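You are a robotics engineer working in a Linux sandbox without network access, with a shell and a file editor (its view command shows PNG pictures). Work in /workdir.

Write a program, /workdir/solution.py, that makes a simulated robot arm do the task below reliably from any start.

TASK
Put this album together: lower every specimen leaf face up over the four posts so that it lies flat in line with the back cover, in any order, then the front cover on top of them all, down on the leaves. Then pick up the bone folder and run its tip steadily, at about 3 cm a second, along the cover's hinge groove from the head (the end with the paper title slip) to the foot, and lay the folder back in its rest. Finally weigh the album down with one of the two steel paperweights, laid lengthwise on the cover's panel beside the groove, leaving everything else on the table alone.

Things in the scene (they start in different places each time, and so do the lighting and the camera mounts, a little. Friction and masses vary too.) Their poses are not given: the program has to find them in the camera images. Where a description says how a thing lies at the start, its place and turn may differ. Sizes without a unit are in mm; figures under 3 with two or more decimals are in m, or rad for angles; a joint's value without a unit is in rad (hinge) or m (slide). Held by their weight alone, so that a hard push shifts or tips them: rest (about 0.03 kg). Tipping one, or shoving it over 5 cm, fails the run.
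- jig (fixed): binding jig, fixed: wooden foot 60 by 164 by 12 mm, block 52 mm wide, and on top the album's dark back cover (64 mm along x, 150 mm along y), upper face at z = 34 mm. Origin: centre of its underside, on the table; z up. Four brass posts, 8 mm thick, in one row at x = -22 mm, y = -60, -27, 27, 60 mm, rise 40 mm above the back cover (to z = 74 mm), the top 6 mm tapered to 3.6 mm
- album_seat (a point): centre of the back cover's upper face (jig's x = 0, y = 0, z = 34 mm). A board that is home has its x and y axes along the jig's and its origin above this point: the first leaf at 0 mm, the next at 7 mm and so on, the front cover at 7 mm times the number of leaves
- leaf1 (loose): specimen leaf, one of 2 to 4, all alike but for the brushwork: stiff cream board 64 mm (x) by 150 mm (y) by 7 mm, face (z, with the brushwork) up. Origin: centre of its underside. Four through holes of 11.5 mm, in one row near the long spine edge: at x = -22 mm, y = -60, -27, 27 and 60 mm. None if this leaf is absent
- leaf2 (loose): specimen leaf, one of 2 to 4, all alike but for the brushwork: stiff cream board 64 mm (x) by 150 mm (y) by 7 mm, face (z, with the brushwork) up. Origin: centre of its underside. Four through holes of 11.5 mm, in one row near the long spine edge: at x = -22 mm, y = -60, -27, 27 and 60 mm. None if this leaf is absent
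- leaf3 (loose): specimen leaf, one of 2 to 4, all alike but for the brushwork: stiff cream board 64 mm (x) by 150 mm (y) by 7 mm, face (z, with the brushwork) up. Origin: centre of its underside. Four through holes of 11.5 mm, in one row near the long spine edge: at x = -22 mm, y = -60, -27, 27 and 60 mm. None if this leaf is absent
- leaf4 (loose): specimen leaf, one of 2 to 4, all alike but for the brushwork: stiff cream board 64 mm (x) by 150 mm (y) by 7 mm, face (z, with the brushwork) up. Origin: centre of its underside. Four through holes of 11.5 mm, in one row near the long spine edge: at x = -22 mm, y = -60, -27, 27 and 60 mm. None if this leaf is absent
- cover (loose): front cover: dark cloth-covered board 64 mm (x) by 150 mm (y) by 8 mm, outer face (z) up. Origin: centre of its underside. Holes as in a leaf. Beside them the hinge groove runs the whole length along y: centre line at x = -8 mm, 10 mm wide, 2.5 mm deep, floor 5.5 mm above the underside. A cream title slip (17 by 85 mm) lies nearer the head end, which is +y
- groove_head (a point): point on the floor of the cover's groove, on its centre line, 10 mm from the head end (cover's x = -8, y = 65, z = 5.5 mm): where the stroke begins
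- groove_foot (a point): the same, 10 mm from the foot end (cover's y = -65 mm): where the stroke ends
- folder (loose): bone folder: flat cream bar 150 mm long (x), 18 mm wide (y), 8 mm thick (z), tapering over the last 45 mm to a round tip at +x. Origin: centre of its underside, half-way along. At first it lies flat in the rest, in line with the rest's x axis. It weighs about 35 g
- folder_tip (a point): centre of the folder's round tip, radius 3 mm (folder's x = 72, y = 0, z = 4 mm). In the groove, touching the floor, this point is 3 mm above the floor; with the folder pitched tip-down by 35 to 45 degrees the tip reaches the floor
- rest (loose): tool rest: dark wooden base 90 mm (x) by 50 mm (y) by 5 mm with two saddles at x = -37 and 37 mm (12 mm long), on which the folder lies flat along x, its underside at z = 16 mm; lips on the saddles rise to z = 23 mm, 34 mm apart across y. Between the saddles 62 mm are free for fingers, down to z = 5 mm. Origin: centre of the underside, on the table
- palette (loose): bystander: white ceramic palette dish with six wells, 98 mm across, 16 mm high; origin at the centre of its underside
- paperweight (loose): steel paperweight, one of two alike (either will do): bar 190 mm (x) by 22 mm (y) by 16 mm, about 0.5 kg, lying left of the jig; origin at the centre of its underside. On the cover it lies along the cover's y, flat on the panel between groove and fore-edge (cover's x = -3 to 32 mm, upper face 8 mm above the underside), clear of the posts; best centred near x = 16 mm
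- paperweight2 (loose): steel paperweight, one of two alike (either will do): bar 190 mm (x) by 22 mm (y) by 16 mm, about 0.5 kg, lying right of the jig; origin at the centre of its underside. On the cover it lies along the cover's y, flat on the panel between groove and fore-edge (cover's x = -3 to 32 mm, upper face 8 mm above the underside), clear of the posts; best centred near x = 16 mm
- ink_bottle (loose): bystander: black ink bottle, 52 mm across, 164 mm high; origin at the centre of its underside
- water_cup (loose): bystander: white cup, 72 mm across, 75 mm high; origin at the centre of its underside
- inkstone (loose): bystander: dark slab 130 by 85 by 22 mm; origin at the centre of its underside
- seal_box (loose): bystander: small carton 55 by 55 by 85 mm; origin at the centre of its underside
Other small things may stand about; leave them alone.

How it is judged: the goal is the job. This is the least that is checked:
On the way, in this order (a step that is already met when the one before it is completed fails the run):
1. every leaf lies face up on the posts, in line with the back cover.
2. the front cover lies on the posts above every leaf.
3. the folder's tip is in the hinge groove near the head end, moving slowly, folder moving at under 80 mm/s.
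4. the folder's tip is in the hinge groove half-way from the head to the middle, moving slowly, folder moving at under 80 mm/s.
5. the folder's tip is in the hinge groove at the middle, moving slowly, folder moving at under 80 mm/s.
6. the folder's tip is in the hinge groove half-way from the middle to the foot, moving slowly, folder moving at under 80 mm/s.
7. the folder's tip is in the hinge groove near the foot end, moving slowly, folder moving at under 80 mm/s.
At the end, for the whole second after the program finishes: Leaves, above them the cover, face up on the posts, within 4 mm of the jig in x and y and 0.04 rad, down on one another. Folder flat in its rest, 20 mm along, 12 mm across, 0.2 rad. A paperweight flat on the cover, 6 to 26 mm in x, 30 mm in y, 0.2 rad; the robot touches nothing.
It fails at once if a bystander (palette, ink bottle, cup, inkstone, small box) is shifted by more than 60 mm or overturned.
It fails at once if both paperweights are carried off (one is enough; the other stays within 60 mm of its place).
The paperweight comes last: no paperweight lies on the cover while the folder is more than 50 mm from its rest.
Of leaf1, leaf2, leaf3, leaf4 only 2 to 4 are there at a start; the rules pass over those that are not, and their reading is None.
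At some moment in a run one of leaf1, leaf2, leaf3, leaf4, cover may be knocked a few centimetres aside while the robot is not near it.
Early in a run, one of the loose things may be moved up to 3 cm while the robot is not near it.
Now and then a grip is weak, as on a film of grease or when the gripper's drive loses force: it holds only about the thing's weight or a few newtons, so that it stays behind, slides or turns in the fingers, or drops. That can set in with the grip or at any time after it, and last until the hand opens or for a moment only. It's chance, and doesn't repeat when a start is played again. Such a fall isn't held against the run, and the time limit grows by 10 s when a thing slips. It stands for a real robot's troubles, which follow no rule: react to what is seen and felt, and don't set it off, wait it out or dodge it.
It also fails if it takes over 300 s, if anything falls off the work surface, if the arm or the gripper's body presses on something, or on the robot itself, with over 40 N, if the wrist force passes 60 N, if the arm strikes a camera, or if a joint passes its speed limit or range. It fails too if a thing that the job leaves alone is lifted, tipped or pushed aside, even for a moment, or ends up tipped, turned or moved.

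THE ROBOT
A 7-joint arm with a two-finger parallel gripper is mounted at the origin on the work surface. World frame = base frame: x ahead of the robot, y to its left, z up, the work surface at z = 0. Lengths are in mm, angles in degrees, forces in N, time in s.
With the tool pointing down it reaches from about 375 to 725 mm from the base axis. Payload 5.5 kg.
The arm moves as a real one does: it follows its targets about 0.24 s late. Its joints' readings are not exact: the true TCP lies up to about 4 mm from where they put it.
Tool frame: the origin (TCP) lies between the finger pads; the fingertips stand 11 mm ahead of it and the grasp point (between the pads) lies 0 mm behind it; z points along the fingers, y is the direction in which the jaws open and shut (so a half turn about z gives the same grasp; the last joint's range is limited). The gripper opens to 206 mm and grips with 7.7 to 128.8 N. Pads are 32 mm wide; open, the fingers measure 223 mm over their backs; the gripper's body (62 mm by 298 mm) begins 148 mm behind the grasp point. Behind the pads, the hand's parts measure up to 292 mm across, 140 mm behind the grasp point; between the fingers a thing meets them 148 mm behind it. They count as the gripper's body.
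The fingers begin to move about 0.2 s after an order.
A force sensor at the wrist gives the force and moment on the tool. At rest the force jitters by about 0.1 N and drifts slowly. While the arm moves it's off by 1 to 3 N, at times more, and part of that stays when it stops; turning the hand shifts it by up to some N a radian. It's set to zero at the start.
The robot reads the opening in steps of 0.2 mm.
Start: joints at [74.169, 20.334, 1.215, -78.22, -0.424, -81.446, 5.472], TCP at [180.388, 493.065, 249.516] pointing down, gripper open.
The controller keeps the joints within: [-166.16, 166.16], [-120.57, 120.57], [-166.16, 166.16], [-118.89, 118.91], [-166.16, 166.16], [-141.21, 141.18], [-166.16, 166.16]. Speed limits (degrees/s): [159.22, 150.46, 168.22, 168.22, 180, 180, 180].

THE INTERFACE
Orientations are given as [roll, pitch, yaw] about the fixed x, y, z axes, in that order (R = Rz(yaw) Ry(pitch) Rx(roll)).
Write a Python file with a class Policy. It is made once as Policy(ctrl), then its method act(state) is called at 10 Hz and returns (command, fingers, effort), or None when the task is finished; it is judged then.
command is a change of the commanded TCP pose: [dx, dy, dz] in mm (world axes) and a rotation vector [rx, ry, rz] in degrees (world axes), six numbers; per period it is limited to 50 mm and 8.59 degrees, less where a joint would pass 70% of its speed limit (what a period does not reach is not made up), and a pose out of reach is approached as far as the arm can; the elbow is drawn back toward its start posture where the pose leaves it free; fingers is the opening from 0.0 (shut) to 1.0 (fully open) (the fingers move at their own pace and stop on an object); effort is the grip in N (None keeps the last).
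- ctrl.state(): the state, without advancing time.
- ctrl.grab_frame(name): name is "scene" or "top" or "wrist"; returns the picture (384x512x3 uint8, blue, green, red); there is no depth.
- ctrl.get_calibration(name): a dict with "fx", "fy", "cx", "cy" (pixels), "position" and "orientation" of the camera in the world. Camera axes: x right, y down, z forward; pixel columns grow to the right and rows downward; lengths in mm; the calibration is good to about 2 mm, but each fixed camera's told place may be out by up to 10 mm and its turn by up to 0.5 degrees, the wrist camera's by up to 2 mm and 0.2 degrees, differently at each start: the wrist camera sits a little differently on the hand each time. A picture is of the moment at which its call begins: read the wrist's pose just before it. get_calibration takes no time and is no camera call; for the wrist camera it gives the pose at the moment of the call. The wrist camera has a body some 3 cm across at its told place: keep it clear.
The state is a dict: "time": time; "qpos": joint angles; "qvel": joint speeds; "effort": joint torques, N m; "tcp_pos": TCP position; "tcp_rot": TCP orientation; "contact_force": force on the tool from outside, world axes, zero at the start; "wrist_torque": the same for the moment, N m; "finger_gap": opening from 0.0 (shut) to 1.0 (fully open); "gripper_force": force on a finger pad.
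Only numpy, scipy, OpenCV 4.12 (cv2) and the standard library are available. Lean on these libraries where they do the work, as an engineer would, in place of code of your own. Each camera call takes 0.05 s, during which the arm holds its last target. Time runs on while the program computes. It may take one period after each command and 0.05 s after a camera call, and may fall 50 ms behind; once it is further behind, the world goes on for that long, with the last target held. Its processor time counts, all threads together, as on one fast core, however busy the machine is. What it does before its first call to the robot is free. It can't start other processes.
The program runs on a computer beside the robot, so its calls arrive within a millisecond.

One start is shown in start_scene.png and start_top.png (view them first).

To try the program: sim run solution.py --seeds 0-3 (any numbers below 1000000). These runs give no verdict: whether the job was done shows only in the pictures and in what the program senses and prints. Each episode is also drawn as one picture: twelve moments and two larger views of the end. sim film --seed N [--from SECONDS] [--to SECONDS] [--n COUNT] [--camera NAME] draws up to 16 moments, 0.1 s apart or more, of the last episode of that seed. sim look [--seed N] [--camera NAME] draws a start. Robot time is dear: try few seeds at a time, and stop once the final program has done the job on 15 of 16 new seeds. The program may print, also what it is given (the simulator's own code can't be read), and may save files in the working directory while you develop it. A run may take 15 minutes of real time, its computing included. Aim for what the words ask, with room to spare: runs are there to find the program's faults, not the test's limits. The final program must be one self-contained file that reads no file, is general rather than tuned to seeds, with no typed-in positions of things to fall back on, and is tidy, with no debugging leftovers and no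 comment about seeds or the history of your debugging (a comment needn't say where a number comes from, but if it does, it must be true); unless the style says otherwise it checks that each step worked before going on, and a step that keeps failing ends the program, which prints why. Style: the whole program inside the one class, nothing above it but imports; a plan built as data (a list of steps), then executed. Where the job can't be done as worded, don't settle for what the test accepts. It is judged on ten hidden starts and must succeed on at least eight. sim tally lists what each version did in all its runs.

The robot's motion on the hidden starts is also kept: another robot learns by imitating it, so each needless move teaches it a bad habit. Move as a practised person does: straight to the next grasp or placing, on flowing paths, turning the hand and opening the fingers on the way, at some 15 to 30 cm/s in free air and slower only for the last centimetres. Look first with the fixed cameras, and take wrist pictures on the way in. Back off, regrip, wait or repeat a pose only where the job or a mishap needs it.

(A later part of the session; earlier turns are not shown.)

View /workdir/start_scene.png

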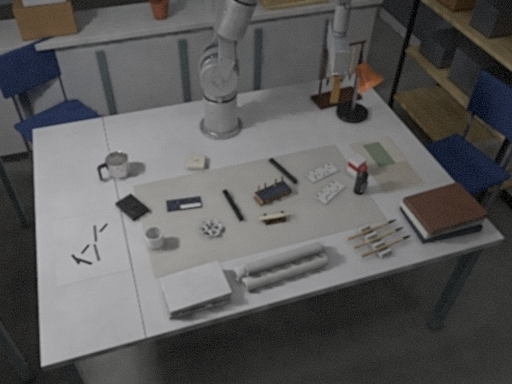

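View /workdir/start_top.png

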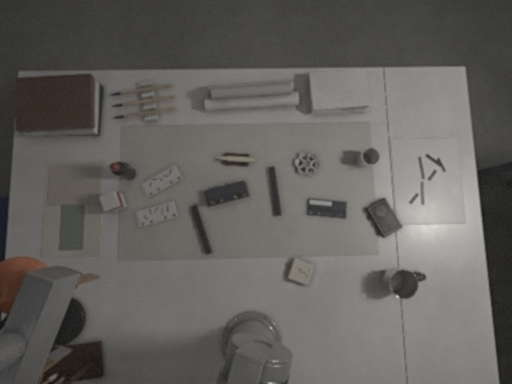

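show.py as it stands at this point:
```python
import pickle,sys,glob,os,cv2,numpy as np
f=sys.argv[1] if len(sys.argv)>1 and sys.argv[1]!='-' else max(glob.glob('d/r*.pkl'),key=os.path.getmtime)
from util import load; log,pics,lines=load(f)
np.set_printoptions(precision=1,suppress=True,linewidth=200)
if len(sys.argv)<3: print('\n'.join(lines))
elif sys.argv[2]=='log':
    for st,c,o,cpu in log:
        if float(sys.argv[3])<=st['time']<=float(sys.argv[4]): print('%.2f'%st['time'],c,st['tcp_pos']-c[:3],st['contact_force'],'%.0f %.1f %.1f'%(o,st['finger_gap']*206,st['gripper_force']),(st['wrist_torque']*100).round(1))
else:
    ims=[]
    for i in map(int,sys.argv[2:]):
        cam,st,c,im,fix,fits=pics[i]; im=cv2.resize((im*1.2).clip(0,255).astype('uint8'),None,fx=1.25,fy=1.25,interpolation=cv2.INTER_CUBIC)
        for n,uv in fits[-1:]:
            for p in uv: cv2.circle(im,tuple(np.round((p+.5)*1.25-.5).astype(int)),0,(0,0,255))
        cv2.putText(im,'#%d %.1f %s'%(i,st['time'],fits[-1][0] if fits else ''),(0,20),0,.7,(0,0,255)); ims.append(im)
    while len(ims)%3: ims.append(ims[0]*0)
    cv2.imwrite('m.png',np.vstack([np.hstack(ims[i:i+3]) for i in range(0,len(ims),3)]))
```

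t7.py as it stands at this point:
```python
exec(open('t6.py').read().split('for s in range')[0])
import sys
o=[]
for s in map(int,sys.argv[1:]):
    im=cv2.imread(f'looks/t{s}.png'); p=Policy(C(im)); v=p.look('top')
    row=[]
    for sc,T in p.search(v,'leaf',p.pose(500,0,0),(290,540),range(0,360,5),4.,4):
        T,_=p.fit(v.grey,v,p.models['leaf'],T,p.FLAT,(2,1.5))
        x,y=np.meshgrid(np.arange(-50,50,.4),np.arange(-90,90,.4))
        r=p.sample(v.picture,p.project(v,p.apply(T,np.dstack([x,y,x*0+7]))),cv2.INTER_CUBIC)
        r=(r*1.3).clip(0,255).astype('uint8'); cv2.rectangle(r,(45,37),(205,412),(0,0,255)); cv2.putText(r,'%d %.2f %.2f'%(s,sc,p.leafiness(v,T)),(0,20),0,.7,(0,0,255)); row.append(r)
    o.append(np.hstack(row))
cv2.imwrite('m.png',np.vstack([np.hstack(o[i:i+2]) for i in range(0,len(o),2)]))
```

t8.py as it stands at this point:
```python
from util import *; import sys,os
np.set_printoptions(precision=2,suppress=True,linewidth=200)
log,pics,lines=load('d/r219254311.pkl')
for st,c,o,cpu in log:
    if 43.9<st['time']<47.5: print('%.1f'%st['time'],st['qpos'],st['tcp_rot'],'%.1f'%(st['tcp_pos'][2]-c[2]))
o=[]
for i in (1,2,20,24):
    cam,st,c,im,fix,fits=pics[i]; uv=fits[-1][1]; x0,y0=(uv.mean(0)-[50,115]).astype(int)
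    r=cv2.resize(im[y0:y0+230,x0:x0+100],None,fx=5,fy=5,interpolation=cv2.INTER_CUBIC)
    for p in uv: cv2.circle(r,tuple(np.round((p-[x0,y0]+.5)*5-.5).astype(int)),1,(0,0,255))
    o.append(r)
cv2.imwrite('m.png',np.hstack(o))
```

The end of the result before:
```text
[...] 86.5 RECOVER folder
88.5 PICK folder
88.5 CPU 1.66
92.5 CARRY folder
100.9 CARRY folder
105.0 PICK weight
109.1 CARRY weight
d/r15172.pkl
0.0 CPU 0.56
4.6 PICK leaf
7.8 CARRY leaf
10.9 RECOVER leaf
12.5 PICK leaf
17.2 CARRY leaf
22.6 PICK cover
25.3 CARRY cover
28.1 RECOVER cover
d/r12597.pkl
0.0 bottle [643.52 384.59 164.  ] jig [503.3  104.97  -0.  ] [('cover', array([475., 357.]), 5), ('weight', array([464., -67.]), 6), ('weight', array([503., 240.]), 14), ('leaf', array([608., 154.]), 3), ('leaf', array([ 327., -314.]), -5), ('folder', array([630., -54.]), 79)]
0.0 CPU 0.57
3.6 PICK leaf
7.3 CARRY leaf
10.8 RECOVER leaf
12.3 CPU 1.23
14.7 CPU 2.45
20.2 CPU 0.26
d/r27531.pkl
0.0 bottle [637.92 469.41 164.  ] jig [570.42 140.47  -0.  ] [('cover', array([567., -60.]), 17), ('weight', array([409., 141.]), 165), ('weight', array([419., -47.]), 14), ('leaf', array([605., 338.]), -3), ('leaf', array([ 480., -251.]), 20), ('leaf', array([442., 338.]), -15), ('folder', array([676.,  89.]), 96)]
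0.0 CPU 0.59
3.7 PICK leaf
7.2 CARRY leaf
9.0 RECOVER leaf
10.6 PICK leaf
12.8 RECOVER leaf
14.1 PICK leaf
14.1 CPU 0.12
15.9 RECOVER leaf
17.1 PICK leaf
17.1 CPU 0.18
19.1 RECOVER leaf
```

```bash
cd /workdir && python3 show.py d/r27531.pkl | sed -n '8,$p' | cut -c1-200; python3 show.py d/r27531.pkl log 17.5 20; echo; python3 show.py d/r15172.pkl log 26.5 30; python3 show.py d/r15172.pkl | tail -12
```

```text
3.6    fit measure_jig #3 q 0.94 [568.61 119.12  -3.55] yaw -6.45 tilt 0.0 d [-0.66  0.47  0.89] rel [-24.06  10.78 127.27]
3.7    cal q 1.00 gap 92.0 [-0.23  1.56  0.25]
3.7    fit measure_jig #4 q 0.90 [568.81 119.03  -3.22] yaw -6.49 tilt 0.0 d [ 0.21 -0.07  0.32] rel [-13.58   6.07 125.74]
3.7 PICK leaf
5.4    fit sight #5 q 0.93 [ 477.06 -266.65   -0.  ] yaw 19.43 tilt 0.0 d [ 0.82  5.29 -0.  ] rel [-26.67 -20.52 110.  ]
5.4    fit sight #5 q 0.93 [ 477.06 -266.64   -0.  ] yaw 19.45 tilt 0.0 d [ 0.82 -0.7  -0.  ] rel [-26.66 -20.52 110.  ]
5.4    hold [ 0.   0.  12.3] lean 0
5.6    cal q 0.99 gap 92.0 [-0.39  1.37  0.85]
5.6    fit refine #6 q 1.00 [ 478.19 -266.45   -3.28] yaw 19.53 tilt 0.0 d [ 1.13 -0.18  0.11] rel [ -3.64  -3.93 101.29]
5.6    fit refine #6 q 1.00 [ 478.19 -266.45   -3.28] yaw 19.53 tilt 0.0 d [ 1.13 -0.18 -0.  ] rel [ -3.64  -3.93 101.29]
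6.9    lower left 0.9 dF [1.26 2.44 1.54] err [0.53 0.68 0.94]
7.2    fit pick #7 q 0.93 [ 478.96 -265.28   -3.27] yaw 19.36 tilt 0.0 d [1.11 0.84 0.  ] rel [ 0.48  0.23 13.09]
7.2 CARRY leaf
9.0 RECOVER leaf
10.6    accept False [ -36.13 -279.32  -33.2 ] yaw 17.67 tilt 0.0
10.6 found [ 501.09 -154.34   -2.58] 11.151213137533079 0.0 False
10.6 PICK leaf
11.4    fit sight #9 q 0.77 [ 501.86 -155.04   -2.58] yaw 11.26 tilt 0.0 d [ 0.61 -0.84 -0.  ] rel [-35.77 -11.08 118.85]
11.4    fit sight #9 q 0.77 [ 501.86 -155.04   -2.58] yaw 11.26 tilt 0.0 d [ 0.61 -0.84 -0.  ] rel [-35.77 -11.08 118.85]
11.4    hold [ 0.   0.  11.7] lean 0
11.6    cal q 1.00 gap 92.0 [-0.46  1.38  1.16]
11.6    fit refine #10 q 0.99 [ 502.73 -153.65   -3.5 ] yaw 11.31 tilt 0.0 d [ 1.13  1.19 -0.21] rel [ -3.37  -0.65 111.21]
11.6    fit refine #10 q 0.99 [ 502.73 -153.64   -3.5 ] yaw 11.31 tilt 0.0 d [ 1.13  1.2  -0.  ] rel [ -3.36  -0.65 111.21]
12.8 RECOVER leaf
14.1    accept False [ -35.1  -278.32  -34.57] yaw 17.67 tilt 0.0
14.1 found [ 502.23 -153.46   -3.96] 11.147926341426395 0.0 False
14.1 PICK leaf
14.1    fit sight #12 q 0.99 [ 502.39 -153.19   -3.96] yaw 11.20 tilt 0.0 d [0.21 0.23 0.  ] rel [ -1.43   0.47 152.17]
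14.1    fit sight #12 q 0.99 [ 502.39 -153.19   -3.96] yaw 11.20 tilt 0.0 d [0.21 0.23 0.  ] rel [ -1.43   0.47 152.17]
14.1    hold [-0.  -8.  11.1] lean 0
14.1 CPU 0.12
14.3    fit refine #13 q 0.99 [ 502.37 -152.96   -2.89] yaw 11.20 tilt 0.0 d [0.03 0.23 0.57] rel [ -0.23   0.13 152.22]
14.3    fit refine #13 q 0.99 [ 502.37 -152.95   -2.89] yaw 11.21 tilt 0.0 d [ 0.03  0.24 -0.  ] rel [ -0.22   0.12 152.22]
15.6    lower left 1.5 dF [ 1.65  6.21 42.57] err [-0.21 -0.24 -0.3 ]
15.9 RECOVER leaf
17.1    accept False [ -40.22 -278.87  -33.83] yaw 17.23 tilt 0.0
17.1 found [ 497.08 -153.43   -3.21] 10.708395612064097 0.0 False
17.1 PICK leaf
17.1    fit sight #15 q 0.99 [ 497.22 -153.62   -3.21] yaw 10.77 tilt 0.0 d [ 0.1  -0.21  0.  ] rel [ -0.12  -4.   151.51]
17.1    fit sight #15 q 0.99 [ 497.22 -153.62   -3.21] yaw 10.77 tilt 0.0 d [ 0.1  -0.21  0.  ] rel [ -0.12  -4.   151.51]
17.1    hold [ 0.   0.  11.1] lean 0
17.1    fit refine #16 q 0.99 [ 497.27 -153.49   -2.53] yaw 10.76 tilt 0.0 d [0.07 0.11 0.67] rel [ -0.28  -3.88 151.09]
17.1    fit refine #16 q 0.99 [ 497.27 -153.49   -2.53] yaw 10.76 tilt 0.0 d [0.07 0.11 0.  ] rel [ -0.28  -3.88 151.09]
17.1 CPU 0.18
18.8    lower left 1.3 dF [1.16 1.06 4.58] err [0.02 0.42 1.33]
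19.1 RECOVER leaf
17.55 [ 497.3 -153.5   50.   180.     0.   100.8] [ 6.5  0.6 98.6] [-1.   0.1  2.4] 77 170.0 0.0 [ 3.1 17.5  0.3]
17.65 [ 497.3 -153.5   27.4  180.     0.   100.8] [ 12.5  -0.1 108.6] [ 0.4 -1.6  4.5] 77 154.1 0.0 [-0.4 -9.5  0.6]
17.75 [ 497.3 -153.5   23.6  180.     0.   100.8] [11.6  0.2 81.9] [ 1.8 -2.7  1.7] 77 129.7 0.0 [-0.3 -8.6  0.2]
17.85 [ 497.3 -153.5   23.6  180.     0.   100.8] [ 5.4  1.5 46.3] [-1.8 -0.7 -3.1] 77 104.2 0.0 [ 3.9  3.3 -0.3]
17.95 [ 497.3 -153.5   22.6  180.     0.   100.8] [ 0.2  2.3 22.1] [-0.7 -0.  -4.2] 77 82.2 0.0 [2.6 8.9 0.9]
18.05 [ 497.3 -153.5   19.8  180.     0.   100.8] [ 0.3  2.3 13.4] [-0.8 -0.5 -1.7] 77 77.7 0.0 [3.8 4.5 0.7]
18.15 [ 497.3 -153.5   16.1  180.     0.   100.8] [ 2.9  1.2 13.5] [ 0.1  0.3 -0. ] 77 77.1 0.0 [ 2.2 -2.  -0.4]
18.25 [ 497.3 -153.5   12.3  180.     0.   100.8] [ 3.8  0.1 15. ] [0.1 0.2 0.4] 77 77.0 0.0 [-0.  -0.8 -0.9]
18.35 [ 497.3 -153.5    9.6  180.     0.   100.8] [ 2.8 -0.  13.9] [-0.2 -1.1 -0.4] 77 77.0 0.0 [ 1.4  0.9 -0. ]
18.45 [ 497.3 -153.5    8.6  180.     0.   100.8] [ 1.4  0.3 10.1] [ 0.4  0.  -0.1] 77 77.0 0.0 [ 1.6  3.1 -0.5]
18.55 [ 497.3 -153.5    8.6  180.     0.   100.8] [0.5 0.5 5.8] [ 0.2 -0.5 -1.1] 77 77.0 0.0 [ 1.4  2.6 -0. ]
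18.65 [ 497.3 -153.5    8.6  180.     0.   100.8] [0.1 0.5 2.8] [ 0.4  0.5 -0.7] 77 77.0 0.0 [ 1.1  1.8 -0.7]
18.75 [ 497.3 -153.5    8.9  180.     0.   100.8] [0.  0.4 1. ] [ 0.5 -0.5  0. ] 0 77.0 0.0 [ 0.8  0.6 -0.6]
18.85 [ 497.3 -153.5    8.9  180.     0.   100.8] [0.  0.4 0.9] [ 0.1  2.7 20.5] 0 77.0 10.1 [ 66.8  85.9 -10.7]
18.95 [ 497.3 -153.5    8.9  180.     0.   100.8] [0.  0.4 0.9] [-0.8  2.3 17.4] 0 77.0 8.7 [ 64.6 108.1 -12. ]
19.05 [ 497.3 -153.5   18.7  180.     0.   100.8] [-1.8 -0.  -9.1] [-22.4   8.7  55.8] 75 73.0 28.2 [214.5 895.9 -46.3]

26.56 [ 583.4 -139.6  108.5  180.    -0.    89.1] [-42.9 -75.8   2. ] [-2.4 -0.4 -0.5] 0 64.0 15.0 [-3.7  5.4 -1.4]
26.66 [ 592.8 -123.2  108.5  180.    -0.    88.9] [-38.1 -68.4   3.3] [ 0.2  0.5 -0.7] 0 64.0 15.0 [ 1.1  2.2 -0.6]
26.81 [ 598.7 -112.7  104.8  180.    -0.    88.7] [-24.6 -44.7   7. ] [-0.3  0.9 -0.7] 0 64.0 15.0 [18.8 -8.   0.3]
26.91 [ 600.8 -109.2   97.3  180.    -0.    88.6] [-17.7 -31.7  14.3] [-0.9  0.9 -0.1] 0 64.0 15.0 [7.2 1.3 0.8]
27.01 [ 600.8 -109.2   93.5  180.    -0.    88.6] [ -9.9 -18.2  17.2] [ 0.8  0.4 -0.4] 0 64.0 15.0 [ 9.6  0.6 -0.3]
27.11 [ 600.8 -109.2   93.5  180.    -0.    88.6] [-4.7 -8.  13.7] [0.4 2.1 0.2] 0 64.0 15.0 [ 13.4 -12.4  -1.1]
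27.21 [ 600.8 -109.2   93.5  180.    -0.    88.6] [-3.8 -2.3  7.6] [-0.4 -0.5 -0.9] 0 64.0 15.0 [12.8  5.8  0.9]
27.31 [ 600.8 -109.2   92.3  180.    -0.    88.6] [-1.3 -1.2  4.8] [-0.4  0.  -2. ] 0 64.0 15.0 [ 1.9 -1.9 -0.4]
27.41 [ 600.8 -109.2   88.8  180.    -0.    88.6] [ 0.  -1.4  7. ] [-0.5 -0.3 -1.7] 0 64.0 15.0 [ 0.2  1.2 -0.1]
27.51 [ 600.8 -109.2   83.5  180.    -0.    88.6] [ 0.7 -1.5 11.7] [-0.4  0.2 -0.7] 0 64.0 15.0 [-1.1  1.  -1.2]
27.61 [ 600.8 -109.2   77.3  180.    -0.    88.6] [ 0.8 -1.1 16.2] [-0.5 -0.2 -0.9] 0 64.0 15.0 [-0.4  3.1 -0.5]
27.71 [ 600.8 -109.2   71.1  180.    -0.    88.6] [ 0.7 -0.4 18.8] [-0.6  0.4  0.4] 0 67.4 0.0 [ 0.7  1.8 -1.1]
27.81 [ 600.8 -109.2   65.9  180.    -0.    88.6] [ 0.6  0.5 18.9] [ 0.2 -0.8  0.6] 0 67.9 0.0 [1.2 2.5 0.3]
27.91 [ 600.8 -109.2   62.3  180.    -0.    88.6] [ 0.4  1.2 16.4] [-0.2 -0.7  0.1] 0 67.9 0.0 [-1.2  3.2  0. ]
28.01 [ 600.8 -109.2   61.1  180.    -0.    88.6] [ 0.3  1.9 11.6] [-0.2  0.2  0.5] 0 67.9 0.0 [1.1 2.2 0. ]
28.11 [ 600.8 -109.2   61.1  180.    -0.    88.6] [0.3 2.4 6.4] [ 0.1 -0.1 -0.3] 75 52.2 0.0 [ 2.2  2.3 -0.2]
22.6 PICK cover
23.5    fit sight #16 q 0.96 [ 499.7  -285.39   -0.  ] yaw 1.61 tilt 0.0 d [-0.2   0.66 -0.  ] rel [-39.55 -24.66 108.22]
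23.5    fit sight #16 q 0.96 [ 499.7 -285.4   -0. ] yaw 1.62 tilt 0.0 d [-2.2  -1.34 -0.  ] rel [-39.55 -24.66 108.22]
23.5    hold [ 0.   0.  12.6] lean 0
23.8    cal q 0.98 gap 92.0 [-0.89 -0.66 -1.6 ]
23.8    fit refine #17 q 0.96 [ 500.09 -285.44   -0.86] yaw 1.68 tilt 0.0 d [ 0.39 -0.06  0.86] rel [-6.72 -4.99 99.17]
23.8    fit refine #17 q 0.95 [ 500.09 -285.44   -0.86] yaw 1.68 tilt 0.0 d [ 0.39 -0.06  0.  ] rel [-6.72 -4.99 99.17]
25.0    lower left 1.2 dF [1.12 0.58 2.35] err [-0.22 -0.06  1.2 ]
25.3    fit pick #18 q 0.96 [ 500.69 -285.3    -0.86] yaw 1.72 tilt 0.0 d [0.61 0.12 0.  ] rel [-0.14  0.27 13.43]
25.3 CARRY cover
26.7    fit check_hold #19 q 0.98 [ 554.99 -191.78   98.38] yaw -0.18 tilt 0.9 d [-0.06 -0.07 -0.03] rel [-0.21  0.2  13.45]
28.1 RECOVER cover
```

```bash
cd /workdir && python3 show.py d/r27531.pkl log 6.3 7.6; echo;  python3 show.py d/r27531.pkl log 11.3 16.3; python3 show.py d/r27531.pkl | sed -n '1,9p' | cut -c1-200
```

```text
6.38 [ 478.2 -266.4   10.   180.     0.   109.5] [-0.2  0.6 13.2] [ 0.4  0.2 -0.4] 77 77.0 0.0 [ 1.6  1.7 -0.1]
6.48 [ 478.2 -266.4    9.   180.     0.   109.5] [0.3 0.5 9.6] [-0.2  0.  -0.1] 77 77.0 0.0 [ 2.9  1.7 -0.5]
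6.58 [ 478.2 -266.4    9.   180.     0.   109.5] [0.7 0.5 6. ] [-0.2  0.   0.5] 77 77.0 0.0 [ 1.9 -0.1 -0.5]
6.68 [ 478.2 -266.4    9.   180.     0.   109.5] [0.6 0.6 3.2] [-0.2  0.2 -0.2] 77 77.0 0.0 [ 2.3  1.2 -0.2]
6.78 [ 478.2 -266.4    9.   180.     0.   109.5] [0.4 0.7 1.5] [ 0.2  0.1 -0.7] 77 77.0 0.0 [ 3.2  1.6 -0.9]
6.88 [ 478.2 -266.4    9.3  180.     0.   109.5] [0.5 0.7 0.6] [0.3 0.2 0.1] 0 77.0 0.0 [3.  0.7 0.2]
6.98 [ 478.2 -266.4    9.3  180.     0.   109.5] [0.7 0.6 0.5] [-0.2  0.2  0.4] 0 77.0 0.1 [ 5.7  8.3 -0.6]
7.08 [ 478.2 -266.4    9.3  180.     0.   109.5] [0.7 0.6 0.5] [ 0.2 -0.2  1.6] 0 77.0 0.7 [ 1.1  7.4 -0. ]
7.18 [ 478.2 -266.4   14.1  180.     0.   109.5] [ 0.7  0.6 -4.3] [ 0.6 -0.2  0.1] 0 64.0 9.6 [ 0.4 -0.2 -0.3]
7.33 [ 478.2 -266.4   27.5  180.     0.   109.5] [  0.7   0.6 -17.7] [ 0.  -0.1  1. ] 0 64.0 10.0 [-4.6  5.8 -0.4]
7.43 [ 478.2 -266.4   46.8  180.     0.   109.5] [  0.7   0.6 -37. ] [ 0.1 -0.3  0.9] 0 64.0 10.0 [-3.1  6.3  0. ]
7.53 [ 478.2 -266.4   68.2  180.     0.   109.5] [ -2.7   2.3 -56.7] [-0.3 -0.1 -3.1] 0 64.0 10.0 [ 2.1  2.7 -0.9]

11.38 [ 501.3 -154.5   92.1  180.    -0.   101.2] [ 7.1 36.3 24.2] [-1.7 -0.4 -1.2] 92 92.2 0.0 [-3.2  5.   0.6]
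11.53 [ 501.7 -154.9   72.3  180.    -0.   101.2] [ 1.5 13.7 40.1] [ 1.   0.5 -0.6] 92 92.0 0.0 [-12.3   7.6  -0.9]
11.63 [ 502.1 -154.7   53.7  180.    -0.   101.3] [ 0.3  4.6 54. ] [-0.6 -1.5  1.9] 77 92.0 0.0 [-11.3   8.1  -0.7]
11.78 [ 502.5 -154.    38.7  180.     0.   101.3] [-0.3 -0.1 49.6] [-0.6  0.2 -1.1] 77 92.0 0.0 [-2.2  2.1  0. ]
11.88 [ 502.7 -153.6   27.7  180.     0.   101.3] [-1.9 -0.2 45.1] [-0.6 -1.2  0.8] 77 92.0 0.0 [5.  3.2 0.1]
11.98 [ 502.7 -153.6   22.2  180.     0.   101.3] [-1.7 -0.1 35.7] [-1.2 -0.5 -1.7] 77 80.3 0.0 [ 2.  -1.7 -0.3]
12.08 [ 502.7 -153.6   19.4  180.     0.   101.3] [-2.   0.1 24.3] [-0.6 -0.2 -0.9] 77 77.5 0.0 [1.2 0.9 0.5]
12.18 [ 502.7 -153.6   15.7  180.     0.   101.3] [-2.2  0.3 16.9] [-0.5 -0.1 -0.2] 77 77.1 0.0 [ 2.3  1.4 -0.1]
12.28 [ 502.7 -153.6   11.9  180.     0.   101.3] [-1.5  0.4 13.7] [-0.  -0.6 -0.7] 77 77.0 0.0 [2.4 0.7 0.8]
12.38 [ 502.7 -153.6    9.2  180.     0.   101.3] [ 0.   0.2 12.5] [ 0.4 -0.3  1.3] 77 77.0 0.0 [ 2.  -0.6 -0.8]
12.48 [ 502.7 -153.6    8.2  180.     0.   101.3] [0.9 0.1 9.9] [ 0.1 -0.4  0.7] 77 77.0 0.0 [ 0.3 -0.3 -1.2]
12.58 [ 502.7 -153.6    8.2  180.     0.   101.3] [0.8 0.3 6.1] [-0.5 -0.2  0.1] 77 77.0 0.0 [ 0.9  1.1 -0.8]
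12.68 [ 502.7 -153.6    8.2  180.     0.   101.3] [0.2 0.5 3. ] [ 0.1  0.2 -0.7] 77 77.0 0.0 [2.2 2.2 0.1]
12.78 [ 502.7 -153.6   18.8  180.     0.   101.3] [ 0.1  0.6 -9.1] [-2.9  5.5 50.5] 77 77.0 25.6 [124.2 313.4 -27.3]
12.88 [ 502.7 -153.6   30.5  180.     0.   101.3] [  0.1   0.6 -20.8] [-3.3  6.4 52.3] 77 77.0 26.0 [143.6 314.7 -28.7]
12.98 [ 502.7 -153.6   48.5  180.     0.   101.3] [  0.1   0.7 -38.7] [ 3.6 -0.1 12.7] 77 77.0 6.3 [-16.4 -44.1   2.8]
13.08 [ 502.7 -153.6   70.6  180.     0.   101.3] [ -3.    1.5 -57.6] [-0.7  0.5 -1.9] 77 77.0 0.0 [ 2.   5.4 -0.1]
13.18 [ 502.7 -153.6   94.1  180.     0.   101.3] [ -4.6   2.3 -69.9] [-0.1  1.2 -1.1] 77 77.0 0.0 [ 3.5  8.3 -0.2]
13.28 [ 502.7 -153.6  116.2  180.     0.   101.3] [ -1.9   2.1 -73.9] [ 1.9 -0.3 -1.2] 77 77.0 0.0 [-2.8 -2.9  0.3]
13.38 [ 502.7 -153.6  134.2  180.     0.   101.3] [ -0.5   2.5 -71.3] [ 1.6 -1.2 -0.4] 77 77.0 0.0 [-0.3 -1.   1.3]
13.48 [ 502.7 -153.6  145.9  180.     0.   101.3] [  0.1   3.  -61.2] [ 1.2  0.9 -1.8] 170 77.0 0.0 [ 2.5  0.9 -0.2]
13.58 [ 502.7 -153.6  150.   180.     0.   101.3] [  0.7   2.4 -44. ] [-0.8 -0.4 -0.1] 170 77.0 0.0 [-0.6  2.4  0.5]
13.68 [ 502.7 -153.6  150.   180.     0.   101.3] [  1.3   1.8 -25.6] [ 1.1 -0.7  2.2] 170 77.0 0.0 [-0.5  2.2  0.4]
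13.78 [ 502.7 -153.6  150.   180.     0.   101.3] [  1.7   1.6 -12.6] [-0.4 -0.1  0.4] 170 92.7 0.0 [-1.5  2.5  0.9]
13.88 [ 502.7 -153.6  150.   180.     0.   101.3] [ 1.4  2.  -5.7] [-0.2  0.1  1.7] 170 117.3 0.0 [ 2.   1.3 -0.9]
13.98 [ 502.7 -153.6  150.   180.     0.   101.3] [ 0.5  2.3 -3.1] [-0.   0.1  0.4] 170 142.8 0.0 [ 2.7  1.8 -0.2]
14.08 [ 503.  -155.5  137.7  180.     0.   101.3] [-0.8  3.6 10.1] [0.2 0.1 0.1] 92 164.8 0.0 [-0.2  2.9 -0.8]
14.28 [ 503.6 -159.1  103.   180.     0.   101.2] [-1.2  6.1 46.3] [0.4 0.1 0.7] 77 169.9 0.0 [ 0.4 -4.1 -1.1]
14.43 [ 503.9 -160.9   60.   180.     0.   101.2] [ 1.1  6.5 88.5] [-0.9 -0.4  1.7] 77 164.5 0.0 [ 4.3  6.9 -1.4]
14.53 [ 503.9 -160.8   31.3  180.     0.   101.2] [  5.9   4.3 106.3] [ 0.6 -0.7  3.9] 77 142.1 0.0 [ 2.3 -2.2  0.4]
14.63 [ 503.9 -160.8   23.2  180.     0.   101.2] [ 7.7  2.2 87.9] [ 1.  -0.3  1.9] 77 117.0 0.0 [ 0.8 -5.4 -1.3]
14.73 [ 503.9 -160.8   23.2  180.     0.   101.2] [ 5.2  1.4 53.6] [ 1.1  0.8 -4.5] 77 91.3 0.0 [-2.3 -4.1 -0.7]
14.83 [ 503.9 -160.8   22.2  180.     0.   101.2] [ 0.8  2.5 26.3] [-0.7  0.1 -4.3] 77 78.7 0.0 [ 2.5  7.  -0.8]
14.93 [ 503.9 -160.8   19.5  180.     0.   101.2] [-0.6  2.7 14.2] [-0.5 -0.7 -3.3] 77 77.1 0.0 [ 4.3  5.8 -0.9]
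15.03 [ 503.9 -160.8   15.7  180.     0.   101.2] [ 1.5  1.5 13. ] [-0.6 -0.5 -1.1] 77 77.0 0.0 [ 2.4  0.6 -0.7]
15.13 [ 503.9 -160.8   12.   180.     0.   101.2] [ 3.2 -0.1 14.8] [ 0.3 -0.2  1.3] 77 77.0 0.0 [-1.  -1.   0.2]
15.23 [ 503.9 -160.8    9.2  180.     0.   101.2] [ 2.9 -0.5 14.1] [-0.3  0.1  1. ] 77 77.0 0.0 [1.2 1.1 0.3]
15.33 [ 503.9 -160.8    8.2  180.     0.   101.2] [ 1.5 -0.2 10.4] [ 0.6  0.2 -0.1] 77 77.0 0.0 [ 1.7  2.4 -0.9]
15.43 [ 503.9 -160.8    8.2  180.     0.   101.2] [ 0.3 -0.1  5.9] [ 1.  -0.3  0.2] 77 77.0 0.0 [ 1.3  2.5 -0.5]
15.53 [ 503.9 -160.8    8.2  180.     0.   101.2] [-0.2 -0.1  2.8] [ 0.3 -0.6 -0.5] 77 77.0 0.0 [ 2.3  2.6 -0.6]
15.63 [ 503.9 -160.8   10.3  180.     0.   101.2] [-0.2 -0.2 -0.6] [-1.8  6.3 38.3] 0 77.0 19.5 [159.6 217.3 -26.8]
15.73 [ 503.9 -160.8   10.3  180.     0.   101.2] [-0.2 -0.3 -0.6] [ 1.1  7.2 37.7] 0 77.0 19.0 [183.2 135.6 -26.6]
15.83 [ 503.9 -160.8   10.3  180.     0.   101.2] [-0.3 -0.3 -0.6] [ 2.1  7.  37.1] 0 77.0 18.5 [182.1  97.2 -24.7]
15.93 [ 503.9 -160.8   18.6  180.     0.   101.2] [-2.5 -0.8 -9.1] [-22.1   8.6  39. ] 75 72.1 19.3 [224.3 817.2 -41.4]
16.03 [ 503.9 -160.8   30.4  180.     0.   101.2] [ -3.6  -1.1 -20.9] [-20.9   7.3  39.6] 75 69.7 19.7 [182.7 798.3 -34.1]
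16.13 [ 503.9 -160.8   48.4  180.     0.   101.2] [ -4.1  -1.1 -38.8] [ 1.1  0.3 -0.4] 75 64.0 10.1 [ 9.5 -8.5 -1.1]
16.23 [ 503.9 -160.8   70.5  180.     0.   101.2] [ -4.8  -0.8 -57. ] [-0.5 -0.2 -2.4] 75 73.0 0.0 [ 5.1  0.9 -0.2]
0.0 bottle [637.92 469.41 164.  ] jig [570.42 140.47  -0.  ] [('cover', array([567., -60.]), 17), ('weight', array([409., 141.]), 165), ('weight', array([419., -47.]), 14), ('leaf', array([605., 338.]
0.0 CPU 0.59
3.3    cal q 1.00 gap 92.0 [-0.21  1.51  0.09]
3.3    fit measure_jig #1 q 0.83 [569.89 118.2   -3.7 ] yaw -6.55 tilt 0.0 d [-0.22 -2.2  -3.7 ] rel [-41.91  37.8  136.24]
3.4    cal q 0.99 gap 92.0 [-0.18  1.61  0.06]
3.4    fit measure_jig #2 q 0.92 [569.21 118.58  -4.44] yaw -6.57 tilt 0.0 d [-0.71  0.3  -0.74] rel [-32.23  19.89 132.03]
3.6    cal q 1.00 gap 92.0 [-0.25  1.59  0.5 ]
3.6    fit measure_jig #3 q 0.94 [568.61 119.12  -3.55] yaw -6.45 tilt 0.0 d [-0.66  0.47  0.89] rel [-24.06  10.78 127.27]
3.7    cal q 1.00 gap 92.0 [-0.23  1.56  0.25]
```

```bash
cd /workdir && cat replay.py util.py; ls -lt d/*.pkl | head -24
```

```text
from util import *; from solution import Policy
np.set_printoptions(precision=2,suppress=True,linewidth=200)
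class C:
    def set(s,p): s.p=p; return s
    def state(s): return s.p[1]
    def get_calibration(s,n): return s.p[2]
    def grab_frame(s,n): return s.p[3]
def viewof(pic,fix=None):
    p=Policy(C().set(pic)); p.camera_fixes=[pic[4] if fix is None else np.array(fix)]; return p,p.look(pic[0])
def eul(T): return Rot.from_matrix(T[:3,:3]).as_euler('xyz',degrees=True)
import numpy as np, cv2, pickle, glob
from scipy.spatial.transform import Rotation as Rot
def RM(o): return Rot.from_euler('xyz',o,degrees=True).as_matrix()
def proj(c,P):
    q=(np.asarray(P,float)-c['position'])@RM(c['orientation'])
    return np.stack([c['fx']*q[...,0]/q[...,2]+c['cx'],c['fy']*q[...,1]/q[...,2]+c['cy']],-1)
def rect(c,im,z,x0,x1,y0,y1,s):
    X,Y=np.meshgrid(np.arange(x1,x0,-s),np.arange(y1,y0,-s),indexing='ij')
    uv=proj(c,np.stack([X,Y,X*0+z],-1)).astype('f4')
    return cv2.remap(im,uv[...,0],uv[...,1],cv2.INTER_CUBIC)

def load(f):
    h=open(f,'rb'); A=[[],[],[]]
    while 1:
        try: c=pickle.load(h)
        except Exception: return A
        for a,b in zip(A,c): a+=b
-rw-r--r-- 1 agent agent 46667035 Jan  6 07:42 d/r32414.pkl
-rw-r--r-- 1 agent agent 12125512 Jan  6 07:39 d/r15172.pkl
-rw-r--r-- 1 agent agent  7255276 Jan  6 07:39 d/r12597.pkl
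-rw-r--r-- 1 agent agent 10288355 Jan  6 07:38 d/r27531.pkl
-rw-r--r-- 1 agent agent 24854973 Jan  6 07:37 d/r7997.pkl
-rw-r--r-- 1 agent agent 24829810 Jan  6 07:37 d/r33341.pkl
-rw-r--r-- 1 agent agent 21801120 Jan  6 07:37 d/r21755.pkl
-rw-r--r-- 1 agent agent 24260104 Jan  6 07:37 d/r34100.pkl
-rw-r--r-- 1 agent agent 30924031 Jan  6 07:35 d/r23789.pkl
-rw-r--r-- 1 agent agent 27937373 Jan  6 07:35 d/r3447.pkl
-rw-r--r-- 1 agent agent 21548259 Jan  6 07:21 d/r219737941.pkl
-rw-r--r-- 1 agent agent 39291858 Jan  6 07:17 d/r219737940.pkl
-rw-r--r-- 1 agent agent 30387297 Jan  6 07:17 d/r219738067.pkl
-rw-r--r-- 1 agent agent  4241896 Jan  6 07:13 d/r219586741.pkl
-rw-r--r-- 1 agent agent  4238787 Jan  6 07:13 d/r219578632.pkl
-rw-r--r-- 1 agent agent  4238547 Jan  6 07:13 d/r219578668.pkl
-rw-r--r-- 1 agent agent  4237693 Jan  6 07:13 d/r219578630.pkl
-rw-r--r-- 1 agent agent  4232593 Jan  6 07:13 d/r219578642.pkl
-rw-r--r-- 1 agent agent 24891881 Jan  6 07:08 d/r219254311.pkl
-rw-r--r-- 1 agent agent 10797237 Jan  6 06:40 d/probe2.pkl
-rw-r--r-- 1 agent agent  3540562 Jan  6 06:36 d/p1799217415017.pkl
```

```bash
cd /workdir && cat > t7.py <<'E'
from replay import *
import re,sys,os
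for f in sorted(glob.glob('d/r*.pkl'),key=os.path.getmtime)[::-1][:10]:
    log,pics,lines=load(f); print(f, 'fix',pics[-1][4])
    kind=None; last=None
    for l in lines:
        if 'PICK' in l: kind=l.split()[-1]
        m=re.search(r'fit (refine|pick) #(\d+) q \S+ \[(.*?)\] yaw (\S+) tilt (\S+)',l)
        if not m or kind not in('leaf','cover') or float(m[5])>1: continue
        i=int(m[2])
        if i==last: continue
        last=i
        p,v=viewof(pics[i],pics[-1][4]); T=p.pose(*map(float,m[3].split()),yaw=float(m[4]))
        T1,q=p.fit(p.channel(v,kind),v,p.models[kind],T,p.LEVEL,least_seen=.2)
        t=pics[i][1]['time']; ts=np.array([x[0]['time'] for x in log]); z=np.array([x[0]['tcp_pos'][2] for x in log]); vz=np.interp(t,ts,np.gradient(z,ts))
        print('  %s %s h %.0f vz %.0f  z %.2f q %.2f'%(kind,m[1],v.tool[2,3],vz,T1[2,3],q),end='\n' if m[1]=='pick' else ' |')
E
python3 t7.py
```

```text
d/r32414.pkl fix [-1.97  1.21 -2.3 ]
  leaf refine h 99 vz -72  z 0.27 q 1.00 |  leaf pick h 12 vz -4  z -0.20 q 0.94
  leaf refine h 99 vz -46  z 35.14 q 0.98 |  leaf pick h 47 vz -1  z 34.99 q 0.94
  leaf refine h 105 vz -59  z -1.42 q 1.00 |  leaf pick h 11 vz -2  z -1.19 q 0.98
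  leaf refine h 86 vz -101  z -1.81 q 1.00 |  leaf pick h 11 vz -0  z -1.26 q 0.99
  leaf refine h 60 vz -36  z -1.09 q 0.98 |  leaf pick h 11 vz -1  z -1.01 q 0.97
  cover refine h 90 vz -66  z -0.43 q 0.95 |  cover pick h 13 vz -1  z -0.47 q 0.96
d/r15172.pkl fix [-0.86 -0.61 -1.75]
  leaf refine h 91 vz -65  z -0.06 q 1.00 |  leaf pick h 13 vz -1  z -0.54 q 0.99
  leaf refine h 58 vz -29  z -0.99 q 1.00 |  leaf pick h 14 vz -1  z -1.19 q 0.98
  cover refine h 98 vz -67  z -0.86 q 0.96 |  cover pick h 13 vz -0  z -0.36 q 0.96
d/r12597.pkl fix [ 0.82  1.05 -2.1 ]
  leaf refine h 84 vz -81  z -2.24 q 1.00 |  leaf pick h 11 vz -1  z -1.87 q 0.95
d/r27531.pkl fix [-0.24  1.54  0.38]
  leaf refine h 98 vz -75  z -3.39 q 1.00 |  leaf pick h 10 vz 0  z -2.69 q 0.97
  leaf refine h 108 vz -80  z -3.22 q 1.00 |  leaf refine h 149 vz -0  z -2.24 q 1.00 |  leaf refine h 149 vz 6  z -2.45 q 1.00 |d/r7997.pkl fix [ 0.63  2.13 -0.57]
  leaf refine h 89 vz -107  z -1.45 q 1.00 |  leaf pick h 11 vz -2  z -1.85 q 1.00
  leaf refine h 98 vz -71  z -1.84 q 1.00 |  leaf pick h 11 vz -0  z -2.35 q 0.99
  leaf refine h 82 vz -68  z -1.73 q 1.00 |  leaf pick h 11 vz -1  z -2.11 q 0.96
  cover refine h 88 vz -98  z -1.77 q 0.97 |  cover pick h 11 vz -2  z -1.87 q 0.92
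d/r33341.pkl fix [-0.74  0.34 -0.41]
  leaf refine h 97 vz -68  z -2.17 q 1.00 |  leaf pick h 11 vz -0  z -2.55 q 0.98
  leaf refine h 58 vz -10  z -1.84 q 1.00 |  leaf pick h 14 vz -2  z -2.24 q 0.99
  leaf refine h 75 vz -173  z -0.80 q 1.00 |  leaf pick h 15 vz -1  z -0.83 q 0.98
  cover refine h 99 vz -69  z -1.16 q 0.90 |  cover pick h 12 vz -1  z -1.01 q 0.97
d/r21755.pkl fix [-1.85  2.56 -1.86]
  leaf refine h 88 vz -96  z -1.82 q 1.00 |  leaf pick h 11 vz -3  z -2.45 q 1.00
  leaf refine h 97 vz -85  z -1.96 q 1.00 |  leaf pick h 11 vz -1  z -2.78 q 0.97
  cover refine h 100 vz -85  z -1.04 q 0.99 |  cover pick h 12 vz -0  z -1.38 q 0.96
d/r34100.pkl fix [0.18 0.88 0.06]
  leaf refine h 97 vz -76  z -1.63 q 1.00 |  leaf pick h 11 vz -2  z -2.27 q 0.96
  leaf refine h 97 vz -82  z -1.96 q 1.00 |  leaf pick h 10 vz -2  z -2.61 q 0.95
  leaf refine h 66 vz -77  z -0.42 q 1.00 |  leaf pick h 12 vz -1  z -1.19 q 0.95
  cover refine h 88 vz -104  z -1.62 q 0.96 |  cover pick h 11 vz -3  z -1.27 q 0.94
d/r23789.pkl fix [0.73 0.64 0.98]
  leaf refine h 97 vz -80  z -1.98 q 1.00 |  leaf pick h 11 vz -1  z -2.43 q 0.99
  leaf refine h 100 vz -78  z -0.97 q 1.00 |  leaf pick h 12 vz -1  z -1.33 q 0.99
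  leaf refine h 61 vz -39  z -2.61 q 0.98 |  leaf pick h 9 vz -2  z -2.29 q 0.99
  leaf refine h 88 vz -97  z -1.40 q 1.00 |  leaf pick h 11 vz -1  z -2.09 q 0.96
  cover refine h 97 vz -81  z -1.41 q 0.87 |  cover pick h 12 vz -1  z -1.52 q 0.91
d/r3447.pkl fix [ 0.44  0.39 -1.92]
  leaf refine h 61 vz -77  z -1.76 q 1.00 |  leaf pick h 11 vz -2  z -2.42 q 0.98
  leaf refine h 88 vz -96  z -1.58 q 1.00 |  leaf pick h 10 vz -2  z -2.03 q 0.99
  leaf refine h 89 vz -65  z -0.90 q 1.00 |  leaf pick h 11 vz -2  z -1.45 q 0.99
  leaf refine h 89 vz -109  z -0.21 q 1.00 |  leaf pick h 12 vz -2  z -0.86 q 0.97
  cover refine h 99 vz -70  z -0.74 q 0.97 |  cover pick h 12 vz -1  z -0.63 q 0.96
```

```bash
cd /workdir && python3 show.py d/r32414.pkl | awk '$1>60 && $1<101' | cut -c1-170
```

```text
60.2    fit pick #46 q 0.91 [712.37 -62.67  14.83] yaw 88.48 tilt 0.0 d [-0.66 -0.39  0.  ] rel [-1.25  0.28  5.73]
60.2 CARRY folder
61.7    fit check_hold #47 q 0.94 [545.63 -87.47 130.48] yaw 85.84 tilt 24.1 d [ 0.69 -0.12  0.35] rel [-0.56  0.12  5.38]
62.2    fit aim #48 q 0.80 [ 451.59 -118.74   63.41] yaw -8.85 tilt 0.0 d [ 2.76 -1.94  0.99] rel [29.54 -3.02 71.01]
62.8    fit aim #49 q 0.82 [ 451.99 -117.25   64.94] yaw -8.70 tilt 0.0 d [0.17 1.53 1.53] rel [29.64  4.23 53.61]
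66.6 RECOVER folder
68.5    accept False [-151.45  277.92   43.5 ] yaw -19.10 tilt 40.0
68.5 found [ 429.35 -204.39   58.33] 69.04900382079494 40.0000192634137 False
68.5 PICK folder
68.5 CPU 1.60
70.9    fit sight #51 q 0.75 [ 429.33 -204.39   58.32] yaw 68.87 tilt 40.0 d [-0.    0.02 -0.  ] rel [-33.01  -1.95  69.72]
70.9    fit sight #51 q 0.27 [ 429.27 -204.36   58.32] yaw -111.36 tilt 40.0 d [ 0.   -0.08 -0.  ] rel [-33.01  -2.01  69.72]
70.9    hold [-8.    0.   13.87] lean 7
71.4    fit refine #52 q 0.56 [ 429.24 -204.34   58.32] yaw 69.20 tilt 40.0 d [0.  0.1 0. ] rel [-34.65  -4.13  56.82]
72.6    lower left 1.3 dF [0.66 0.73 1.43] err [0.15 0.53 1.29]
73.6 RECOVER folder
76.2    accept False [-156.64  273.39   43.11] yaw -22.92 tilt 40.0
76.2 found [ 433.71 -209.72   57.93] 65.22726165581248 40.000101125364154 False
76.2 PICK folder
76.2 CPU 1.63
78.7    fit sight #54 q 0.81 [ 433.62 -212.46   55.82] yaw 64.72 tilt 40.0 d [-3.3  -1.07 -0.  ] rel [-29.9    4.13  72.33]
78.7    fit sight #54 q 0.41 [ 432.45 -213.36   54.72] yaw -117.71 tilt 40.0 d [ 5.01  0.38 -0.  ] rel [-31.52   3.41  72.82]
78.7    hold [ 0.   0.  11.4] lean 0
78.9    fit refine #55 q 0.86 [ 432.44 -215.39   53.17] yaw 65.18 tilt 40.0 d [-4.12 -0.18 -0.  ] rel [-39.98   0.34  67.66]
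80.2    lower left 1.3 dF [1.13 1.48 2.22] err [0.25 0.55 1.33]
81.2 RECOVER folder
83.5    accept False [-154.66  261.79   42.89] yaw -26.88 tilt 48.0
83.5 found [ 445.36 -208.11   57.72] 61.27407721108075 47.99999766830711 False
83.5 PICK folder
83.5 CPU 1.72
86.0    fit sight #57 q 0.58 [ 444.93 -207.84   57.69] yaw 60.74 tilt 48.0 d [-0.    0.51 -0.  ] rel [-28.16   1.91  68.81]
86.0    fit sight #57 q 0.26 [ 444.73 -207.72   57.67] yaw -123.80 tilt 48.0 d [ 0.   -0.75 -0.  ] rel [-28.15   1.68  68.82]
86.0    hold [-8.    0.   13.27] lean 7
86.5    fit refine #58 q 0.44 [ 444.58 -207.62   57.67] yaw 59.63 tilt 48.0 d [ 0.    0.42 -0.  ] rel [-36.54  -4.66  50.14]
86.5 RECOVER folder
88.5    accept False [-159.09  263.52   31.45] yaw -27.97 tilt 44.0
88.5 found [ 443.49 -212.49   46.28] 60.17822007647048 43.99999879667744 False
88.5 PICK folder
88.5 CPU 1.66
90.8    fit sight #60 q 0.94 [ 441.75 -214.14   44.01] yaw 60.21 tilt 44.0 d [-3.23  0.69  0.  ] rel [-30.69   3.16  69.91]
90.8    fit sight #60 q 0.39 [ 442.12 -213.01   45.11] yaw -120.90 tilt 44.0 d [ 1.63 -0.92 -0.  ] rel [-29.16   2.94  69.42]
90.8    hold [-8.    0.   13.27] lean 7
91.0    fit refine #61 q 0.99 [ 441.47 -214.49   43.58] yaw 60.21 tilt 44.0 d [-0.62  0.07 -0.  ] rel [-35.12  -0.14  66.88]
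92.2    lower left 1.2 dF [1.33 1.89 2.16] err [0.23 0.7  1.24]
92.5    fit pick #62 q 0.81 [ 441.14 -215.1    42.91] yaw 60.34 tilt 44.0 d [-0.96 -0.02 -0.  ] rel [ 7.94 -0.   12.62]
92.5 CARRY folder
94.9    fit check_hold #63 q 0.93 [ 443.62 -129.89  135.26] yaw 79.02 tilt 20.6 d [-0.04 -0.09  0.58] rel [ 7.83  0.09 12.05]
95.3    fit aim #64 q 0.85 [ 451.61 -113.85   63.47] yaw -7.16 tilt 0.0 d [2.   2.89 1.04] rel [53.27  5.52 66.12]
96.0    fit aim #65 q 0.82 [ 451.8  -113.09   64.33] yaw -7.06 tilt 0.0 d [0.09 0.77 0.86] rel [45.12  4.13 55.59]
100.9    fit check_hold #66 q 0.90 [ 433.44 -231.11  117.61] yaw 87.12 tilt 39.1 d [ 0.12 -0.2   0.56] rel [ 7.99  0.2  12.05]
100.9 CARRY folder
```

```bash
cd /workdir && cat > t8.py <<'E'
from replay import *
from types import SimpleNamespace as S
log,pics,lines=load('d/r32414.pkl')
for i,p0,yaw,pit in((51,(429.35,-204.39,58.33),69.05,40),(52,(429.35,-204.39,58.33),69.05,40),(54,(433.71,-209.72,57.93),65.2,40),(55,(433.71,-209.72,57.93),65.2,40),(57,(445.36,-208.11,57.72),61.3,48),(60,(443.49,-212.49,46.28),60.2,44)):
    p,v=viewof(pics[i]); th=S(kind='folder',model=p.models['folder'],**p.KINDS['folder'])
    R=[]
    for dz in range(-20,13,4):
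      for dp in (-8,-4,0,4,8):
        T,q=p.fit_thing(th,v,p.pose(p0[0],p0[1],p0[2]+dz,pitch=pit+dp,yaw=yaw),p.FLAT)
        R.append((round(q,2),dz,dp,T[:3,3].round(1).tolist(),round(p.apply(T,p.TIP)[2],1)))
    print(i); [print('  ',r) for r in sorted(R)[::-1][:5]]
E
python3 t8.py; python3 show.py d/r32414.pkl 50 51 52 54 60 61
```

View /workdir/m.png

```text
51
   (np.float64(0.62), -4, -4, [427.7, -207.4, 56.8], np.float64(17.7))
   (np.float64(0.62), -16, -4, [429.3, -204.5, 42.4], np.float64(3.4))
   (np.float64(0.61), 0, -8, [431.4, -199.5, 55.0], np.float64(20.3))
   (np.float64(0.61), -8, -4, [428.2, -206.4, 52.0], np.float64(13.0))
   (np.float64(0.61), -20, -8, [428.1, -207.6, 40.5], np.float64(5.7))
52
   (np.float64(0.54), 12, -8, [424.6, -211.5, 75.6], np.float64(40.9))
   (np.float64(0.54), 8, -8, [426.3, -208.6, 69.4], np.float64(34.8))
   (np.float64(0.49), -8, 4, [421.6, -220.2, 67.2], np.float64(20.2))
   (np.float64(0.49), -20, 0, [423.3, -218.3, 51.0], np.float64(7.9))
   (np.float64(0.48), 4, -8, [428.0, -205.7, 63.4], np.float64(28.7))
54
   (np.float64(0.66), -4, -4, [434.8, -210.8, 54.3], np.float64(15.2))
   (np.float64(0.63), 0, -4, [434.9, -210.6, 58.2], np.float64(19.1))
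   (np.float64(0.62), -16, -8, [434.8, -210.8, 42.3], np.float64(7.5))
   (np.float64(0.62), -20, -8, [435.3, -209.6, 37.4], np.float64(2.7))
   (np.float64(0.6), -4, -8, [433.3, -213.9, 56.4], np.float64(21.6))
55
   (np.float64(0.54), -4, -8, [434.9, -210.3, 53.9], np.float64(19.2))
   (np.float64(0.54), -8, -8, [432.1, -216.3, 54.1], np.float64(19.3))
   (np.float64(0.52), 0, -4, [432.8, -215.1, 61.7], np.float64(22.6))
   (np.float64(0.51), -4, -4, [434.9, -210.3, 53.9], np.float64(14.8))
   (np.float64(0.51), -12, -8, [434.9, -210.3, 45.9], np.float64(11.2))
57
   (np.float64(0.46), -8, -8, [450.8, -199.1, 40.9], np.float64(-2.3))
   (np.float64(0.45), 0, -8, [448.5, -202.4, 52.2], np.float64(9.1))
   (np.float64(0.45), -16, 8, [445.4, -208.1, 41.7], np.float64(-15.7))
   (np.float64(0.45), -16, 0, [444.4, -209.6, 43.7], np.float64(-7.1))
   (np.float64(0.45), -20, 0, [444.6, -209.4, 39.4], np.float64(-11.4))
60
   (np.float64(0.62), 8, -8, [442.4, -212.5, 54.7], np.float64(15.6))
   (np.float64(0.6), 12, -8, [441.6, -213.7, 59.7], np.float64(20.6))
   (np.float64(0.56), -4, -8, [444.8, -209.0, 39.6], np.float64(0.5))
   (np.float64(0.55), 4, -4, [446.1, -206.7, 45.0], np.float64(1.8))
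   (np.float64(0.55), -8, -8, [445.6, -207.8, 34.6], np.float64(-4.5))
```

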